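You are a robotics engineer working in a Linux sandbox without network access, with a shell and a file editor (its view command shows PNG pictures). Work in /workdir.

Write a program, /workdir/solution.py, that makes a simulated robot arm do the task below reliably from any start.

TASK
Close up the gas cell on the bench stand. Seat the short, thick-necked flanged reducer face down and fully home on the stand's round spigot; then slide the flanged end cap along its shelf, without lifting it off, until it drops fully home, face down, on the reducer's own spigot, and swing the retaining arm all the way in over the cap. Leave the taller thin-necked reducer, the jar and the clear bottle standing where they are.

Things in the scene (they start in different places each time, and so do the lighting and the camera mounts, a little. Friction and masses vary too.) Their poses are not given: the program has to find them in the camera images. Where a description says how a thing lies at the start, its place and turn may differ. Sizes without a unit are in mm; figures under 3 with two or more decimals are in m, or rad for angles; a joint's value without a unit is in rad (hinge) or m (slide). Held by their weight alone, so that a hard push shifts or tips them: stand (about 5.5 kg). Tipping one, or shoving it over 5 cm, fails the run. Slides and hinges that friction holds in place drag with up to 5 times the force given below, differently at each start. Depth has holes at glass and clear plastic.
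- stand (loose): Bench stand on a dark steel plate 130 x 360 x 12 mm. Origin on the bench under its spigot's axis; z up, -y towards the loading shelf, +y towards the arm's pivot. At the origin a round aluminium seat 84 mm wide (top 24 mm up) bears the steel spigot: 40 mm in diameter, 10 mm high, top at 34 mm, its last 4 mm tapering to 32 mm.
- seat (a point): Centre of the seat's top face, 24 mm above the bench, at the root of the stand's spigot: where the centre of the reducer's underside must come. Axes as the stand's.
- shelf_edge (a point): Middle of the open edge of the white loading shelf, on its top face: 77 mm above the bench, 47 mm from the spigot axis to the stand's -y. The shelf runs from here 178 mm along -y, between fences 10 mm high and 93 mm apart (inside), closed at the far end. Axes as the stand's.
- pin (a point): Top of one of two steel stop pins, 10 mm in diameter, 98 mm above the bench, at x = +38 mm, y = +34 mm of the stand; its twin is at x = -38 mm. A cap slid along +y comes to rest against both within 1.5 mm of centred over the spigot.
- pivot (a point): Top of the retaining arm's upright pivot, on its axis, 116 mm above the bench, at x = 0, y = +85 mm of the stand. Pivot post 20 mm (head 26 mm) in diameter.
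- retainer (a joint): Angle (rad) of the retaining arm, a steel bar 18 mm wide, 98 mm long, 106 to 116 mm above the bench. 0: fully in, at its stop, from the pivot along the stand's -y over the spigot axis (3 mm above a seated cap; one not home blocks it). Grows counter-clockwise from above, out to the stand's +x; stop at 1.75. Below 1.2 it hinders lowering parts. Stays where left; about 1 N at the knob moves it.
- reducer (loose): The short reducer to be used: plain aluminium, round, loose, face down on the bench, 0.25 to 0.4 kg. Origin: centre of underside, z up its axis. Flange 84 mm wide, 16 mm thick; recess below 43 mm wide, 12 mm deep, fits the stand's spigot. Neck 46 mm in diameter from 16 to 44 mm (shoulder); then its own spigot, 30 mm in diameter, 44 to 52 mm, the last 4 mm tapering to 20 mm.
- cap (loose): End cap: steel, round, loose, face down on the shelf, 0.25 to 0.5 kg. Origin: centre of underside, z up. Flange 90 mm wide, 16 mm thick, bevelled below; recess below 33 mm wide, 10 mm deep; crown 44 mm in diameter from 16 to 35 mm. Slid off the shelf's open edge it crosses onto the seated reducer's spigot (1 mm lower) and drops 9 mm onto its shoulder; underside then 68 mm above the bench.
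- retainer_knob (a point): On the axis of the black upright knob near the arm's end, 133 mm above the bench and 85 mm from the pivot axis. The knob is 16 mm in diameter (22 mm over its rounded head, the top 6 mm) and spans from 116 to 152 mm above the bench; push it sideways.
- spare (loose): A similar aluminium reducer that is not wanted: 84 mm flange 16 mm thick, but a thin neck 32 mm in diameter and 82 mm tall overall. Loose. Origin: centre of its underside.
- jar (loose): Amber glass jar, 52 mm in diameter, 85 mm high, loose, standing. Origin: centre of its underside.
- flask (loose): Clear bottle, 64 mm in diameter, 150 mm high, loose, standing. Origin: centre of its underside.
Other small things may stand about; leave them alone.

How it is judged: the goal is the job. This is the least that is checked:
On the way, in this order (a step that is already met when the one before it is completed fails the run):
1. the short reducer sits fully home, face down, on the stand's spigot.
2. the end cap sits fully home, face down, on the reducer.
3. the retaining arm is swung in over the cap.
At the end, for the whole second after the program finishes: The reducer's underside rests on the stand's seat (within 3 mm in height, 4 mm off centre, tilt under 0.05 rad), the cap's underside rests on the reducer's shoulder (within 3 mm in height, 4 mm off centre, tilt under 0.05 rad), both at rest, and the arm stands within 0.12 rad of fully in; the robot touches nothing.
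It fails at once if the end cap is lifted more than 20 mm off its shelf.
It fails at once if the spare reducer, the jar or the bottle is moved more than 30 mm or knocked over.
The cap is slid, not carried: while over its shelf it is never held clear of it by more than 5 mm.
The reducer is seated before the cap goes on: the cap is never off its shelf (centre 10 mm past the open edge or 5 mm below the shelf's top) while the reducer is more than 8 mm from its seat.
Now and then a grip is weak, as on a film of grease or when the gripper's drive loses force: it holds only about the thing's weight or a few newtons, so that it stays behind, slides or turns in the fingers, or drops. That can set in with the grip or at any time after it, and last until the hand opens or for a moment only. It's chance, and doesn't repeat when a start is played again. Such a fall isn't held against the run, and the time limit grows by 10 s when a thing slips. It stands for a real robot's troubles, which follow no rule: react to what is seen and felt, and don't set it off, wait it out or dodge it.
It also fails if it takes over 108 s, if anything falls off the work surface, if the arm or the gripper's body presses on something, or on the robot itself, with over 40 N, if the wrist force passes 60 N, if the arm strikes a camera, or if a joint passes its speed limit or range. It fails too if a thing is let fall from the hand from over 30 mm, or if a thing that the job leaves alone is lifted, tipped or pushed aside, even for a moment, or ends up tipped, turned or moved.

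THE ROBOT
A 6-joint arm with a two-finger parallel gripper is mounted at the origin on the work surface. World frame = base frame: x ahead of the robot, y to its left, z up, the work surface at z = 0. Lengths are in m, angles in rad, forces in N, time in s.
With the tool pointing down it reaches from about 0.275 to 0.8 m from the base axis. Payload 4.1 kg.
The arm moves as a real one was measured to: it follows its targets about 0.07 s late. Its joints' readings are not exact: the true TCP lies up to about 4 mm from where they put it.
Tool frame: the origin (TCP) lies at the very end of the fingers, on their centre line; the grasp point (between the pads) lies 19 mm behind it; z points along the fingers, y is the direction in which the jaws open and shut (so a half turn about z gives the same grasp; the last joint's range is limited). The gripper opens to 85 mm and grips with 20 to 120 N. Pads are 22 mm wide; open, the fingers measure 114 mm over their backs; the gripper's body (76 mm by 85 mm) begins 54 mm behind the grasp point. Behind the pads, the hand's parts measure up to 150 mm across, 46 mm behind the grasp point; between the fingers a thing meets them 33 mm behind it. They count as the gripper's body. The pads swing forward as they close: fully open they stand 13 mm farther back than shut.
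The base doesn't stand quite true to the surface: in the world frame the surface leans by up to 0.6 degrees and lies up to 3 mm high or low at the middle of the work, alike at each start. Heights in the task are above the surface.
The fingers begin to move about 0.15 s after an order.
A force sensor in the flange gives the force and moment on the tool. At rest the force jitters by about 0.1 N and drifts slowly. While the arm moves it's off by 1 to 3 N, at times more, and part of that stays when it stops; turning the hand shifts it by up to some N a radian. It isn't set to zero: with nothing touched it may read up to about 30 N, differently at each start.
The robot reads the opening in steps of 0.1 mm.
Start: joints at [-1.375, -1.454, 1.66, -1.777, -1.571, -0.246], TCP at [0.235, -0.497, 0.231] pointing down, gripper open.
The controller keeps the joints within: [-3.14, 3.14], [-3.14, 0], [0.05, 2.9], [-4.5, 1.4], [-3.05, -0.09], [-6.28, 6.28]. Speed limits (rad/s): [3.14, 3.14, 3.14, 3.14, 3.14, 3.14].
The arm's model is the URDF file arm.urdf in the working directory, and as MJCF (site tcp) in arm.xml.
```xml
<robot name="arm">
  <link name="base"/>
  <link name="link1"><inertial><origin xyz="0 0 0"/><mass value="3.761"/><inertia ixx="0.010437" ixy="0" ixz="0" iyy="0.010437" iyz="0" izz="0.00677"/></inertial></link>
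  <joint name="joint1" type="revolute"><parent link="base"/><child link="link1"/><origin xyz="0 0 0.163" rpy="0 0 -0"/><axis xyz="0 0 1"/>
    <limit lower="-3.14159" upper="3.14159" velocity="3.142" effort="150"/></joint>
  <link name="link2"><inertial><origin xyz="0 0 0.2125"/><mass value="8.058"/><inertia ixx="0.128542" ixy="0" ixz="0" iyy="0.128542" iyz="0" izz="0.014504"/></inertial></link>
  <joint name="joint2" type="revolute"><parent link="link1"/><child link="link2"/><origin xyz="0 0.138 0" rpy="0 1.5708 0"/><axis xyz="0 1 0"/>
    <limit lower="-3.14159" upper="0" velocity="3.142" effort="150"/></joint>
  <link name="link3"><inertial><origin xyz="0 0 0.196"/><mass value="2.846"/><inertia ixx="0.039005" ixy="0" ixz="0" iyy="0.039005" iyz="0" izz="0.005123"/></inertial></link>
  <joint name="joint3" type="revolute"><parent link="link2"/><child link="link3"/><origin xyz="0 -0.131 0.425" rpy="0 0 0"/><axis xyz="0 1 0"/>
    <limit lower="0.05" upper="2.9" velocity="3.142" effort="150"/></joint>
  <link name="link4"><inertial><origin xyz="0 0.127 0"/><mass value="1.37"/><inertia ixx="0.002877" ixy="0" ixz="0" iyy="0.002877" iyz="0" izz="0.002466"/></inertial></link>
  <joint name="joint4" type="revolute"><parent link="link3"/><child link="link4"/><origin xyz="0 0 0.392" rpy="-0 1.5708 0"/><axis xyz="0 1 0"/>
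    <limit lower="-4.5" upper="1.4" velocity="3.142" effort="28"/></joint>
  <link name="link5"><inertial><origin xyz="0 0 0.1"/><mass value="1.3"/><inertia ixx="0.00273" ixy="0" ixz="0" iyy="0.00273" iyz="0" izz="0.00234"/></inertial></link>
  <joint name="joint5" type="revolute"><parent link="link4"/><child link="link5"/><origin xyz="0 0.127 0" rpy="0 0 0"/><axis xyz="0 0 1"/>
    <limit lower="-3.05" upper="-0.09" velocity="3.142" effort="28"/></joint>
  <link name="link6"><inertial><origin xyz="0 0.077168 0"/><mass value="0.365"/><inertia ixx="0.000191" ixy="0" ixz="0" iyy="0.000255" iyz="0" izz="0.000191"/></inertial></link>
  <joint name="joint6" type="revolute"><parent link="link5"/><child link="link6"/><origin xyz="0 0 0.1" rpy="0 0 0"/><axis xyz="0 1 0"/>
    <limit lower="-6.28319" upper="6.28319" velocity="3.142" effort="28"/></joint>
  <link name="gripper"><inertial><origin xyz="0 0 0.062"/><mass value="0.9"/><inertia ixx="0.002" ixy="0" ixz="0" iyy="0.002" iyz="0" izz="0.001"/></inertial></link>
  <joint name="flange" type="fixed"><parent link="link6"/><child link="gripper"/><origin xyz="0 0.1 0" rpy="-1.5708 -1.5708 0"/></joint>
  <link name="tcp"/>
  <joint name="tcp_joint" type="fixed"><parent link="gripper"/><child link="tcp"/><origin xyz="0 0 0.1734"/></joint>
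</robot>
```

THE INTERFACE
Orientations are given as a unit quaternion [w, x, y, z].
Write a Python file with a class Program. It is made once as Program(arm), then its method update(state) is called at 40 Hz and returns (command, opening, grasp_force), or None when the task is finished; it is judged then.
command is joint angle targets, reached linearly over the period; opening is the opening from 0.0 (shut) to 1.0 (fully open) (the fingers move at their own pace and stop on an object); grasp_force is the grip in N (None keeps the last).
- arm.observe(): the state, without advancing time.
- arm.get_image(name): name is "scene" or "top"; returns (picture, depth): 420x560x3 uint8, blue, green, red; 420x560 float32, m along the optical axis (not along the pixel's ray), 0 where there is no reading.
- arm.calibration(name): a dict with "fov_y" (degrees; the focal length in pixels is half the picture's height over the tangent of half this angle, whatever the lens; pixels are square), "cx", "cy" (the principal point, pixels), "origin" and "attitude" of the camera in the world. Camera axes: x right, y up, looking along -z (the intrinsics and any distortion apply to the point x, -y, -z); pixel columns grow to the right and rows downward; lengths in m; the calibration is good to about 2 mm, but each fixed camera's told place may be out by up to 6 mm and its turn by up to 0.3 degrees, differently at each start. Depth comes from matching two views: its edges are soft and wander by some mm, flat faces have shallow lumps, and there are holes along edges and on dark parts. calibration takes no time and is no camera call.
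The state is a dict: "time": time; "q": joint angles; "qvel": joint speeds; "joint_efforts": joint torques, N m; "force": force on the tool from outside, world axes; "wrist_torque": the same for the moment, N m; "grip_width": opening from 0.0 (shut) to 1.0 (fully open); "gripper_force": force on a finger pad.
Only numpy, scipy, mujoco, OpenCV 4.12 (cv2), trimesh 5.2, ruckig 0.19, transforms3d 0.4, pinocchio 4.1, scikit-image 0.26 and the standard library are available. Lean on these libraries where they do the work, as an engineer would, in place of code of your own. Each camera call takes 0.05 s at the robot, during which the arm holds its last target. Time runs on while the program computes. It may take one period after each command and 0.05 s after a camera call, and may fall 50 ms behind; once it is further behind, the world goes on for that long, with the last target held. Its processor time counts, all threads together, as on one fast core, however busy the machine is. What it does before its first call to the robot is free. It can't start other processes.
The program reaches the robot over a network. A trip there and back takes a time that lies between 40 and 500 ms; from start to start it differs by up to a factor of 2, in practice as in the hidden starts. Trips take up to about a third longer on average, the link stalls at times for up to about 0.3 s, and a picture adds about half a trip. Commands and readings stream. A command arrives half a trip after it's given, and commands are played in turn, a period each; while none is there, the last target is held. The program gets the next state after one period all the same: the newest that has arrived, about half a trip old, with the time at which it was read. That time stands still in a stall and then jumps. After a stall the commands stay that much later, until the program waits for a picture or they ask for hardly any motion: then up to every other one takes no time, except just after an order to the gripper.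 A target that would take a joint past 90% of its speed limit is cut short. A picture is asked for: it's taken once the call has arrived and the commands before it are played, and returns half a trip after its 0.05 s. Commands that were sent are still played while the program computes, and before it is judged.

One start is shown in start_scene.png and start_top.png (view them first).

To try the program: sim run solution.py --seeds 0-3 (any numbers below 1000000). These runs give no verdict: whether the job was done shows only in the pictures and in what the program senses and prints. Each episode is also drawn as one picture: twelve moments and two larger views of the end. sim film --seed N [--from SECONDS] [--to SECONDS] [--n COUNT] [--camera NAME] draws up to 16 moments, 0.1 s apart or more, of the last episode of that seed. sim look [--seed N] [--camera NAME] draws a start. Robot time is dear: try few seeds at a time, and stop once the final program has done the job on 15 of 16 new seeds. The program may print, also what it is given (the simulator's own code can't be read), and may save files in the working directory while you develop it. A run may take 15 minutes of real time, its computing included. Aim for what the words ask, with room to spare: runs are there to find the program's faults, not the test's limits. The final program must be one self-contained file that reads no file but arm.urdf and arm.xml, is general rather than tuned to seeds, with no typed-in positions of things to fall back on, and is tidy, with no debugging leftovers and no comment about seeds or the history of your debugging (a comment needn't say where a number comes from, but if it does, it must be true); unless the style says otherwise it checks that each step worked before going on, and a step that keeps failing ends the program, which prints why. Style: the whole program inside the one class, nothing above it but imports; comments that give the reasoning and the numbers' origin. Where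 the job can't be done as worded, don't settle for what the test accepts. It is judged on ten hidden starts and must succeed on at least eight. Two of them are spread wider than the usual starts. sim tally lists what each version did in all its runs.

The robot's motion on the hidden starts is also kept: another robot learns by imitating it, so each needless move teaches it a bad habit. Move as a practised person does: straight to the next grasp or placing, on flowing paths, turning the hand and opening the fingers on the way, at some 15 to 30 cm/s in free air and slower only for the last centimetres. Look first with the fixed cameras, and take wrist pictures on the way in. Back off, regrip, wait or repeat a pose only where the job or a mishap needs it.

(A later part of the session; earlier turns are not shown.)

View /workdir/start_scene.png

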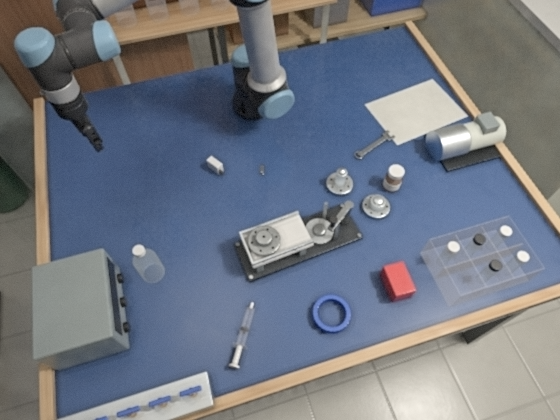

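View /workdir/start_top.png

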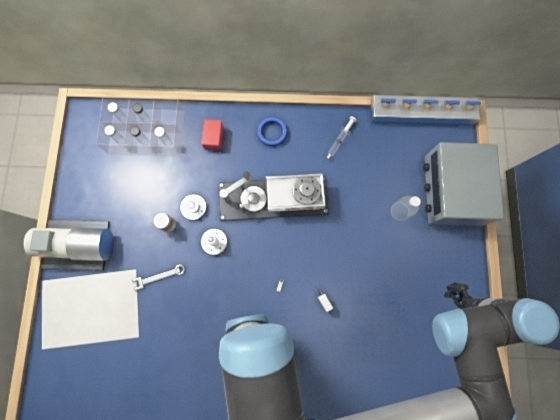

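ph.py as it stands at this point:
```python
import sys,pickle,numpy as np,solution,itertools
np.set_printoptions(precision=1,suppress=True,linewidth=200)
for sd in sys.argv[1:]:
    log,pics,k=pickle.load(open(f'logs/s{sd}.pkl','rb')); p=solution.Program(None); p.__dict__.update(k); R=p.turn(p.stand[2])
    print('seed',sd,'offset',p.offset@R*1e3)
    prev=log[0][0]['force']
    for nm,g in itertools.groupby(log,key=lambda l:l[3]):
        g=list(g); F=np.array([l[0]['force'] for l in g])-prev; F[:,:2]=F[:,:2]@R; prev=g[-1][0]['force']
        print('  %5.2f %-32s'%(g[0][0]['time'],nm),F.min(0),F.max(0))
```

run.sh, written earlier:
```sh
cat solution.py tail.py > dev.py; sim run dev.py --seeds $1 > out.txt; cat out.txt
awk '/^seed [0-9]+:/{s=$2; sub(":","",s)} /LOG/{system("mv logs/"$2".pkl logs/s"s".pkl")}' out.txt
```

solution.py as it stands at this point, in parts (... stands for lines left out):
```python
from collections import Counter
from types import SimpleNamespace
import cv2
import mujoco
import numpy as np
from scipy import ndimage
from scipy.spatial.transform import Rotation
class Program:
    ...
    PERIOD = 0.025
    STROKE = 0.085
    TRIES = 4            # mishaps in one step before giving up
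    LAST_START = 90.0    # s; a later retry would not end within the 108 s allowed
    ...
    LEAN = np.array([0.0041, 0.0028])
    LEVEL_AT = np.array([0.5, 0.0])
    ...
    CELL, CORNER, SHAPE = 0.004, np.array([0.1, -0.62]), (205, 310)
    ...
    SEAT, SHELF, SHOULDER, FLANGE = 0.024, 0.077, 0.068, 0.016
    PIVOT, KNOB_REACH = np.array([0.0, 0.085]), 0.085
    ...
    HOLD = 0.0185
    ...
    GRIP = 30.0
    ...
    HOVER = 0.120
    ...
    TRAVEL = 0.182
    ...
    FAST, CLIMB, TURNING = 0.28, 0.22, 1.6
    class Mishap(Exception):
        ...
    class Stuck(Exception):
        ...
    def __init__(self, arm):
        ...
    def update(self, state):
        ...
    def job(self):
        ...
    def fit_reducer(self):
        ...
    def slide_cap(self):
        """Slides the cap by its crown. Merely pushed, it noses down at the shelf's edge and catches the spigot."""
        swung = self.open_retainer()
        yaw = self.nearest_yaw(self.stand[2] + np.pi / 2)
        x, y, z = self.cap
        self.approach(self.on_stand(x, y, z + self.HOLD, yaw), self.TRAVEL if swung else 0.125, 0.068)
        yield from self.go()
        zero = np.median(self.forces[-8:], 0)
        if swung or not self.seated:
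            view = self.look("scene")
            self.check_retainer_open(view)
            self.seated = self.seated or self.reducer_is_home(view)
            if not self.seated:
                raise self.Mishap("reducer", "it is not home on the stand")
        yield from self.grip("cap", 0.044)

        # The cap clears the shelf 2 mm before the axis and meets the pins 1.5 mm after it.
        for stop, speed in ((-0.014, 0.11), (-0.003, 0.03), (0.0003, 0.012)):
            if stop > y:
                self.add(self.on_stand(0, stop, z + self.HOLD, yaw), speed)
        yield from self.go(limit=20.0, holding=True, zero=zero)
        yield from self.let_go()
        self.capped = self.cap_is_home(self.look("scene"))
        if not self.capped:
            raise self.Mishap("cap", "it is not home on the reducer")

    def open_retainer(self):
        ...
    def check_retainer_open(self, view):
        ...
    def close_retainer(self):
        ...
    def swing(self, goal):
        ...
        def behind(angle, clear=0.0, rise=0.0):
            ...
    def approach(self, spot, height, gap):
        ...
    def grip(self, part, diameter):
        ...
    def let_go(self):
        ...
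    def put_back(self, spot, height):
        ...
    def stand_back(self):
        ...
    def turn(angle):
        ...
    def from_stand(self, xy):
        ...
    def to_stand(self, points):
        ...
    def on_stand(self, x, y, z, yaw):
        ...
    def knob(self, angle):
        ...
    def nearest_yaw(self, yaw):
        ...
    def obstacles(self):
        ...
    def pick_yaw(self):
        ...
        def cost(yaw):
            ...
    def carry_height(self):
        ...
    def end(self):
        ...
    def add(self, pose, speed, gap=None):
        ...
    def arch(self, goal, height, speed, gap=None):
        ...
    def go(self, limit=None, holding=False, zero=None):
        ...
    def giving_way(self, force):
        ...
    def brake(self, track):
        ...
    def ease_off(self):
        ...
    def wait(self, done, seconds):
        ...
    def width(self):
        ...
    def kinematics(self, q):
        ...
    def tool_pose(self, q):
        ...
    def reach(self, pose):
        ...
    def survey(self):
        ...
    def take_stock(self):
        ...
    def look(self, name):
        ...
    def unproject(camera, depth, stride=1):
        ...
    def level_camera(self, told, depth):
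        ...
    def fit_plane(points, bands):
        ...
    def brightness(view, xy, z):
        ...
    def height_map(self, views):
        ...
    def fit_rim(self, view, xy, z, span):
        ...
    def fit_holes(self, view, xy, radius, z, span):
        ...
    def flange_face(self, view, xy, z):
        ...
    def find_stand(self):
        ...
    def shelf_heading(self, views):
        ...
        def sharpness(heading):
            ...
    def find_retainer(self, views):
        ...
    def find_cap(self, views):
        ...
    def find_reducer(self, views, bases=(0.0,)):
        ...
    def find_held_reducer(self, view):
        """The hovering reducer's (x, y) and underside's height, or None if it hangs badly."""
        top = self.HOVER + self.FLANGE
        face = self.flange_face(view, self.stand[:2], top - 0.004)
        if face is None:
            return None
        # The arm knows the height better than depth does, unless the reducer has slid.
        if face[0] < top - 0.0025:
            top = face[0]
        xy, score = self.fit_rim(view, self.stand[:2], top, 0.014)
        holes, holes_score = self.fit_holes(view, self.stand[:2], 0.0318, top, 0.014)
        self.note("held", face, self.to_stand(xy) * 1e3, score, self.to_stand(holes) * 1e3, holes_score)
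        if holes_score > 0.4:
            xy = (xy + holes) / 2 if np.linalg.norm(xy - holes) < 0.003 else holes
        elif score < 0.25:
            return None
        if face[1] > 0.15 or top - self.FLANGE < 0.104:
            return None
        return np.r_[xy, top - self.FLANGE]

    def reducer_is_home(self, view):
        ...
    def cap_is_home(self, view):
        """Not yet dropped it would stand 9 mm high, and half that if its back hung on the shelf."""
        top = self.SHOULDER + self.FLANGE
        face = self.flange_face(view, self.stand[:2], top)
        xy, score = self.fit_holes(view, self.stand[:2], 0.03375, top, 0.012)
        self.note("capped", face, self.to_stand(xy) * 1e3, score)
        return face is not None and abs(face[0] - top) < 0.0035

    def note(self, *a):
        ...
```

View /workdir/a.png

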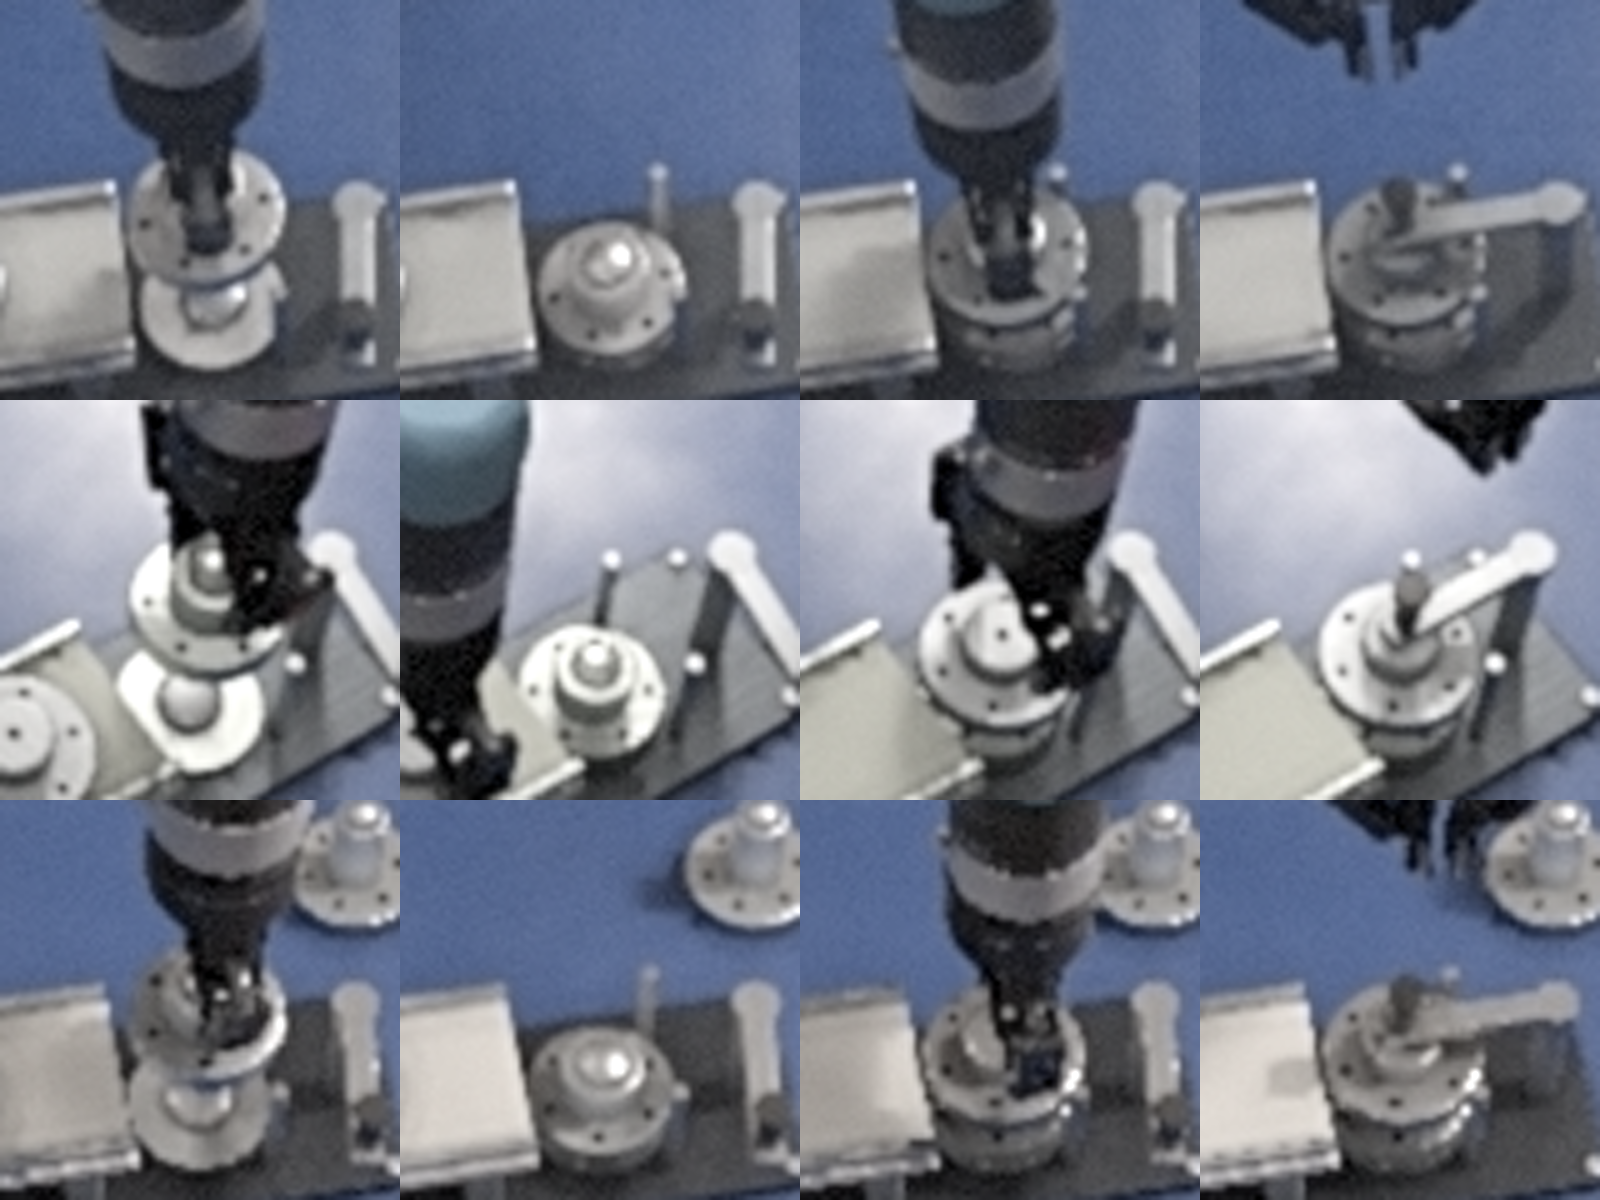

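```bash
cd /workdir; sed -i 's/if face\[0\] < top - 0.0025:/if face[0] < top - 0.006:/; s/face\[1\] > 0.15/face[1] > 0.25/; s/abs(face\[0\] - top) < 0.0035/abs(face[0] - top) < 0.0055/; s/(0.0003, 0.012))/(0.0008, 0.012))/' solution.py; bash run.sh 3-11 | grep -v -e drawn -e LOG
```

```text
seed 3: ran (22.5 s, 0.11 s of it while the program computed)
  peaks (forces smoothed over 0.04 s; joint_speed as a share of its limit): {'wrist_N': 7.13, 'joint_speed': 0.37}
  printed:
    held [0.1333 0.1584] [ 4.8462 -1.8478] 0.2304 [1.5448 1.4538] 0.5014
    seated [0.04   0.1273] [-0.6179 -0.5815] 0.3778
    capped [0.0854 0.135 ] [-1.4841  0.5453] 0.4787
    Done: reducer and cap are home and the arm is in.
seed 4: ran (22.3 s, 0.18 s of it while the program computed)
  peaks (forces smoothed over 0.04 s; joint_speed as a share of its limit): {'wrist_N': 6.97, 'joint_speed': 0.38}
  printed:
    held [0.1351 0.0545] [-3.2476  1.7756] 0.5965 [-2.3945  2.1251] 0.5855
    seated [0.0395 0.1717] [-1.2843  0.3881] 0.7956
    capped [0.0844 0.0755] [-1.409   2.2945] 0.5611
    Done: reducer and cap are home and the arm is in.
seed 5: ran (23.08 s, 0.1 s of it while the program computed)
  peaks (forces smoothed over 0.04 s; joint_speed as a share of its limit): {'wrist_N': 5.93, 'joint_speed': 0.38}
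  printed:
    held [0.133 0.087] [4.0000e-04 3.4132e+00] 0.423 [0.2786 2.5342] 0.4832
    seated [0.0392 0.122 ] [-1.1923  0.9992] 0.7152
    capped [0.0811 0.0709] [-1.04    0.4103] 0.6327
    Done: reducer and cap are home and the arm is in.
seed 6: ran (18.83 s, 0.11 s of it while the program computed)
  peaks (forces smoothed over 0.04 s; joint_speed as a share of its limit): {'wrist_N': 12.73, 'joint_speed': 0.36}
  printed:
    held [0.1294 0.0824] [-4.1797  3.8118] 0.2541 [-4.1107  2.3134] 0.3856
    seated [0.0409 0.0585] [ 0.3503 -1.085 ] 0.6251
    capped [0.0824 0.1112] [ 0.5225 -0.4765] 0.5786
    Done: reducer and cap are home and the arm is in.
seed 7: ran (22.97 s, 0.11 s of it while the program computed)
  peaks (forces smoothed over 0.04 s; joint_speed as a share of its limit): {'wrist_N': 11.2, 'joint_speed': 0.36}
  printed:
    held [0.1309 0.0277] [-1.3142  1.8662] 0.4878 [-2.0982  0.7729] 0.532
    seated [0.041  0.0666] [-1.0492  1.292 ] 0.6553
    capped [0.0822 0.1005] [-0.8834 -1.1044] 0.6062
    Done: reducer and cap are home and the arm is in.
seed 8: ran (21.96 s, 0.12 s of it while the program computed)
  peaks (forces smoothed over 0.04 s; joint_speed as a share of its limit): {'wrist_N': 8.42, 'joint_speed': 0.35}
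  printed:
    held [0.1315 0.1617] [ 0.8945 -0.0993] 0.3187 [-0.497   0.0551] 0.5334
    seated [0.0407 0.0212] [-0.9389  1.5128] 0.5661
    capped [0.0831 0.1423] [-1.4909  0.1654] 0.4763
    Done: reducer and cap are home and the arm is in.
seed 9: ran (22.44 s, 0.1 s of it while the program computed)
  peaks (forces smoothed over 0.04 s; joint_speed as a share of its limit): {'wrist_N': 14.83, 'joint_speed': 0.34}
  printed:
    held [0.133  0.1015] [1.5467 1.236 ] 0.3101 [ 0.3859 -1.0493] 0.4216
    seated [0.0402 0.0981] [-1.3248  0.7517] 0.4884
    capped [0.084  0.2389] [-2.2651 -2.2626] 0.4891
    Done: reducer and cap are home and the arm is in.
seed 10: ran (22.87 s, 0.09 s of it while the program computed)
  peaks (forces smoothed over 0.04 s; joint_speed as a share of its limit): {'wrist_N': 12.31, 'joint_speed': 0.38}
  printed:
    held [0.1329 0.1707] [-1.6143  3.5063] 0.5128 [0.1399 2.5457] 0.6517
    seated [0.041  0.0878] [-1.1315  0.1407] 0.7382
    capped [0.0827 0.1358] [-0.9189 -0.6369] 0.6813
    Done: reducer and cap are home and the arm is in.
seed 11: ran (22.88 s, 0.17 s of it while the program computed)
  peaks (forces smoothed over 0.04 s; joint_speed as a share of its limit): {'wrist_N': 11.57, 'joint_speed': 0.38}
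  printed:
    held [0.1334 0.0974] [-1.5421  0.6259] 0.4316 [-1.3522  1.7809] 0.563
    seated [0.038  0.1473] [-1.7816  0.2757] 0.5155
    capped [0.085  0.1259] [-0.0924  0.4914] 0.6412
    Done: reducer and cap are home and the arm is in.
9 run
```

```bash
cd /workdir; cat > v7.py <<'E'
import pickle,numpy as np,solution,sys
from scipy import ndimage
from types import SimpleNamespace as NS
np.set_printoptions(precision=1,suppress=True,linewidth=220)
D={}
for sd in range(12):
    log,pics,k=pickle.load(open(f'logs/s{sd}.pkl','rb')); p=solution.Program(None); p.__dict__.update(k)
    for nm,i,z,r in (('held',-4,.136,.0318),('seat',-3,.04,.0318),('cap',-2,.084,.03375)):
        n,_,(im,d),cal,pose=pics[i]; p.arm=NS(get_image=lambda n:(im,d)); v=p.look(n); c=v.camera
        xy,s=p.fit_holes(v,p.stand[:2],r,z,.012)
        P=p.unproject(c,d); t=(z-c.origin[2])/(P[:,2]-c.origin[2]); Q=c.origin[:2]+(P[:,:2]-c.origin[:2])*t[:,None]-xy
        k_=np.linalg.norm(Q,axis=1)<.05; Q=Q[k_]; Z=P[k_,2]-z
        w=c.origin[:2]-xy; w/=np.linalg.norm(w); Q=Q@np.array([w,[-w[1],w[0]]]).T
        g=p.brightness(v,P[k_,:2],P[k_,2:3]) if 0 else None
        D.setdefault(nm,[]).append((Q,Z))
for nm in D:
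    print(nm)
    for lo,hi in ((.024,.032),(.027,.035),(.03,.037),(.033,.039)):
      for amax in (70,110,180):
        o=[];T=[]
        for Q,Z in D[nm]:
            R=np.linalg.norm(Q,axis=1); A=np.degrees(abs(np.arctan2(Q[:,1],Q[:,0]))); k=(R>lo)&(R<hi)&(A<amax)&(abs(Z+.002)<.018)
            z=Z[k]; m=np.median(z)
            for _ in range(3): m=z[abs(z-m)<.006].mean()
            o.append(m*1e3)
        print(lo,hi,amax,np.array(o),'%.1f %.1f'%(np.mean(o),np.std(o)))
import cv2
rows=[]
for nm in D:
    row=[]
    for Q,Z in D[nm][:8]:
        im=np.zeros((200,200,3),np.uint8)
        col=cv2.applyColorMap(np.clip(Z*1e3*8+128,0,255).astype(np.uint8)[:,None],cv2.COLORMAP_TURBO)[:,0]
        for q,cc in zip(Q,col): cv2.circle(im,(int(100+q[1]*2000),int(100+q[0]*2000)),3,tuple(map(int,cc)),-1)
        cv2.circle(im,(100,100),84,(255,255,255)); row.append(im)
    rows.append(np.hstack(row))
cv2.imwrite('a.png',np.vstack(rows))
E
python3 v7.py; python3 ph.py 3 6 7 9 10 11 | grep -v let_go
```

View /workdir/a.png

```text
held
0.024 0.032 70 [ 5.1 -2.3  1.8 -0.5  1.5 -0.7 -3.4 -1.4 -1.8  1.3  0.   3.8] 0.3 2.4
0.024 0.032 110 [ 4.2 -2.8  2.4  0.1  1.2  0.4 -3.8 -1.4 -1.6  0.8 -0.3  2.2] 0.1 2.2
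0.024 0.032 180 [ 4.7 -2.7  2.5  0.4  1.3  0.4 -3.8 -1.4 -1.5  0.8 -0.3  3. ] 0.3 2.3
0.027 0.035 70 [ 3.  -3.2  0.3 -1.   1.1 -1.6 -4.1 -2.2 -3.1 -0.4 -0.4  1.3] -0.9 2.0
0.027 0.035 110 [ 1.9 -3.6  0.9 -0.6  0.6 -1.  -4.8 -2.8 -3.2 -1.7 -0.6  0. ] -1.2 1.9
0.027 0.035 180 [ 2.  -3.4  1.  -0.3  0.7 -0.8 -4.7 -3.1 -3.3 -1.7 -0.2  0.7] -1.1 2.0
0.03 0.037 70 [ 1.6 -4.  -1.1 -1.8  0.6 -1.9 -5.3 -3.3 -3.7 -1.1  0.1 -0.8] -1.7 1.9
0.03 0.037 110 [ 0.7 -4.6 -1.4 -1.8 -0.6 -1.8 -5.6 -3.8 -4.1 -2.7  0.1 -1.6] -2.3 1.9
0.03 0.037 180 [ 0.7 -4.6 -1.4 -1.7 -0.6 -1.7 -5.6 -4.  -4.2 -3.1  0.1 -2.1] -2.4 1.9
0.033 0.039 70 [ 0.9 -4.5 -1.7 -2.6 -0.8 -2.6 -5.6 -4.1 -3.9 -1.6 -0.9 -2.3] -2.5 1.8
0.033 0.039 110 [-0.2 -4.5 -2.6 -2.8 -1.7 -3.  -5.6 -4.2 -4.7 -1.5 -1.4 -3.3] -3.0 1.5
0.033 0.039 180 [-0.6 -4.5 -2.6 -2.8 -1.9 -3.1 -5.6 -4.2 -4.7 -2.1 -1.3 -3.6] -3.1 1.4
seat
0.024 0.032 70 [ 2.6  4.2  3.3  0.5  1.   0.2  1.6  1.9  1.9  1.8  3.1 -0.8] 1.8 1.3
0.024 0.032 110 [ 3.3  3.9  3.3  0.9  0.8  1.   2.3  2.3  1.8  1.7  3.1 -0.2] 2.0 1.2
0.024 0.032 180 [3.5 4.  3.6 1.  0.9 1.2 2.4 2.4 1.8 1.9 3.2 0.3] 2.2 1.1
0.027 0.035 70 [ 1.5  3.2  1.8 -0.5 -0.7 -1.3  1.4  0.9  1.   0.9  1.6 -2.2] 0.6 1.5
0.027 0.035 110 [ 2.2  3.1  1.5 -0.3 -0.8 -0.5  1.6  1.2  1.   1.   1.4 -1.5] 0.8 1.3
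0.027 0.035 180 [ 2.4  3.4  1.6  0.2 -0.6 -0.4  2.1  1.1  0.9  1.3  1.4 -1.4] 1.0 1.3
0.03 0.037 70 [ 0.8  2.6  1.3 -1.1 -1.3 -1.6  1.2  0.4  0.9  0.2  1.  -3. ] 0.1 1.5
0.03 0.037 110 [ 1.3  2.7  0.7 -0.9 -1.2 -1.2  1.1  0.5  0.9  0.2  0.7 -2. ] 0.2 1.3
0.03 0.037 180 [ 1.5  2.9  0.7 -0.6 -0.8 -1.2  1.2  0.4  0.8  0.4  0.5 -2.1] 0.3 1.3
0.033 0.039 70 [ 0.2  2.3  0.4 -1.6 -1.6 -2.1  0.7 -0.1  0.  -0.3  0.3 -3.7] -0.5 1.5
0.033 0.039 110 [-0.   2.3  0.1 -1.  -2.  -1.8 -0.3  0.   0.3 -0.1 -0.1 -2.8] -0.4 1.3
0.033 0.039 180 [ 0.6  2.7 -0.2 -0.5 -1.8 -1.7 -1.1 -0.2  0.1  0.3 -0.2 -3.1] -0.4 1.4
cap
0.024 0.032 70 [ 4.4  3.7  2.7  2.   3.3 -1.7  0.  -0.4  0.5  1.6  1.8  6.7] 2.0 2.2
0.024 0.032 110 [ 3.5  3.3  2.1  2.4  3.3 -1.3 -0.2 -0.9  0.1  0.5 -1.2  3.3] 1.2 1.8
0.024 0.032 180 [ 3.7  3.5  2.4  2.8  3.6 -0.2  0.2 -0.6  0.5  0.9 -1.1  3.6] 1.6 1.8
0.027 0.035 70 [ 3.9  3.6  1.6  1.6  2.2 -2.9 -0.6 -1.2  0.3  1.5 -2.2  7.9] 1.3 2.8
0.027 0.035 110 [ 2.9  3.1  0.4  1.9  2.  -2.6 -1.2 -1.7 -0.1 -0.  -3.3  3.4] 0.4 2.2
0.027 0.035 180 [ 3.3  3.2  0.6  2.4  2.2 -2.4 -0.9 -1.9  0.2 -0.1 -3.   3.3] 0.6 2.2
0.03 0.037 70 [ 3.   3.6  1.5  1.   1.6 -3.8 -0.4 -1.3  0.1  0.9 -2.8  4.5] 0.7 2.4
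0.03 0.037 110 [ 2.4  3.   0.1  1.5  0.9 -3.8 -1.3 -2.3 -0.4 -0.2 -2.8  3.9] 0.1 2.3
0.03 0.037 180 [ 2.5  2.7  0.1  1.9  0.6 -3.6 -1.  -2.5 -0.3 -0.8 -3.5  3.5] -0.0 2.3
0.033 0.039 70 [ 3.1  3.1  1.3  0.5  1.3 -4.1 -0.9 -1.1 -0.7 -0.  -2.9  3.1] 0.2 2.2
0.033 0.039 110 [ 2.2  2.4  0.4  0.8  0.2 -4.9 -1.3 -1.3 -1.2 -5.6 -2.4  1.5] -0.8 2.5
0.033 0.039 180 [ 1.7  2.1 -0.3  0.8 -0.1 -4.7 -2.  -1.5 -1.3 -6.2 -2.7  1. ] -1.1 2.4
seed 3 offset [-1.5 -1.5]
   0.00 fit_reducer/go                   [-10.   -4.2  -5.9] [1.5 1.3 1.8]
   6.54 fit_reducer/grip/wait            [-5.4 -0.8  0.6] [ 0.5  0.3 13.6]
   7.00 fit_reducer/go                   [  1.8  -1.6 -21.4] [ 8.1  3.4 -5.5]
  11.82 slide_cap/go                     [-0.9 -2.7 -1. ] [2.6 2.2 2.1]
  13.22 slide_cap/grip/wait              [-0.7 -0.6 -0. ] [0.1 0.5 0.3]
  13.62 slide_cap/go                     [-1.8 -4.8 -4.4] [1.4 1.5 4.8]
  16.18 close_retainer/go                [-2.4 -2.5 -4.7] [6.8 6.5 2.3]
  19.72 close_retainer/stand_back/go     [-6.6 -0.8 -1. ] [-0.1  4.3  3.9]
  20.76                                  [ 0.3  0.1 -1.2] [ 0.3  0.1 -1.2]
seed 6 offset [ 4.2 -3.8]
   0.00 fit_reducer/go                   [-1.8 -3.4 -1.9] [2.5 1.6 2.6]
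   3.85 fit_reducer/grip/wait            [-0.1  1.1 -0.7] [ 9.8  2.1 21.1]
   4.28 fit_reducer/go                   [ -9.4  -2.3 -25.9] [-1.6  0.8 -6.5]
   8.46 slide_cap/go                     [-1.2 -1.7 -2.2] [2.2 2.  1.5]
   9.78 slide_cap/grip/wait              [-13.4   0.9   0.4] [-0.   2.1  9.7]
  10.17 slide_cap/go                     [  2.5  -6.8 -10.7] [ 9.9 -0.2  0.5]
  12.57 close_retainer/go                [-1.5 -7.  -3. ] [5.7 3.5 2.4]
  16.02 close_retainer/stand_back/go     [-5.  -0.5 -1.2] [-0.5  3.3  4.3]
  17.05                                  [0.6 1.  0.8] [0.6 1.  0.8]
seed 7 offset [ 1.7 -1.3]
   0.00 fit_reducer/go                   [-6.9 -6.4 -3.8] [1.8 2.3 2.4]
   6.45 fit_reducer/grip/wait            [ 0.4 -0.6  0.1] [ 7.6 -0.3  7.9]
   6.85 fit_reducer/go                   [ -9.9  -3.5 -15.1] [-1.5  2.5  4.7]
  11.90 slide_cap/go                     [-4.6 -0.1 -1.8] [-1.   5.   3.3]
  13.39 slide_cap/grip/wait              [-1.4  0.2 -0.7] [-0.3  2.2 -0.3]
  13.99 slide_cap/go                     [-2.3 -5.7 -4.8] [ 2.1  3.1 16.5]
  16.77 close_retainer/go                [-1.2 -2.8 -4.5] [12.   5.3  2.9]
  20.27 close_retainer/stand_back/go     [-10.8  -0.1  -2. ] [1.1 5.2 6. ]
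  21.32                                  [-0.5  0.3  1. ] [-0.5  0.3  1. ]
seed 9 offset [-1.  -0.1]
   0.00 fit_reducer/go                   [-3.1 -5.9 -4.7] [1.4 0.7 3.1]
   6.12 fit_reducer/grip/wait            [-0.2 -0.2  0.3] [1.1 0.3 1.9]
   6.58 fit_reducer/go                   [-4.9 -1.9 -6.7] [ 0.9  2.5 10.7]
  12.03 slide_cap/go                     [-1.2 -2.4 -3.5] [1.6 3.5 0.4]
  13.35 slide_cap/grip/wait              [-1.   0.3 -1. ] [8.5 2.  2.7]
  13.72 slide_cap/go                     [-9.7 -6.7 -7.9] [-5.6  1.3 13.4]
  16.07 close_retainer/go                [-3.3 -5.2 -3. ] [8.3 2.8 1.9]
  19.68 close_retainer/stand_back/go     [-12.3   0.1  -5.5] [0.5 5.2 2.7]
  20.73                                  [-0.6 -0.2 -0.5] [-0.6 -0.2 -0.5]
seed 10 offset [ 0.7 -3. ]
   0.00 fit_reducer/go                   [-3.8 -5.  -4.3] [2.6 3.5 2.7]
   6.82 fit_reducer/grip/wait            [0.3 0.3 0. ] [0.7 1.  0.7]
   7.29 fit_reducer/go                   [-4.4 -3.9 -5.7] [1.8 3.2 9.9]
  12.57 slide_cap/go                     [-0.5 -1.9 -1.9] [2.  2.3 1.9]
  13.92 slide_cap/grip/wait              [-0.6 -1.   1.2] [-0.4 -0.5  1.6]
  14.28 slide_cap/go                     [-2.  -4.4 -4.1] [1.2 0.8 3. ]
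  16.68 close_retainer/go                [-3.4 -2.1 -3. ] [5.7 6.6 2.8]
  20.18 close_retainer/stand_back/go     [-4.4 -6.7 -1.9] [3.9 0.5 4.4]
  21.23                                  [-0.8  0.5 -0. ] [-0.8  0.5 -0. ]
seed 11 offset [ 1.4 -1.2]
   0.00 fit_reducer/go                   [-2.  -5.3 -2.4] [7.5 4.9 2.8]
   6.40 fit_reducer/grip/wait            [ 1.  -1.   0.4] [11.2  1.2 18.5]
   6.82 fit_reducer/go                   [ -8.8  -1.4 -24.7] [-0.3  4.7 -8.6]
  11.93 slide_cap/go                     [-1.7 -2.2 -1.6] [1.4 2.  2.3]
  13.43 slide_cap/grip/wait              [-0.8 -0.4 -0.2] [0.8 0.9 0.3]
  13.82 slide_cap/go                     [-3.6 -5.3 -4. ] [2.5 1.3 7.2]
  16.62 close_retainer/go                [-2.5 -2.9 -2.2] [2.7 1.9 2.8]
  20.13 close_retainer/stand_back/go     [-3.7 -4.2 -3.6] [3.5 1.4 2.8]
  21.18                                  [-1.   0.3 -0.2] [-1.   0.3 -0.2]
```

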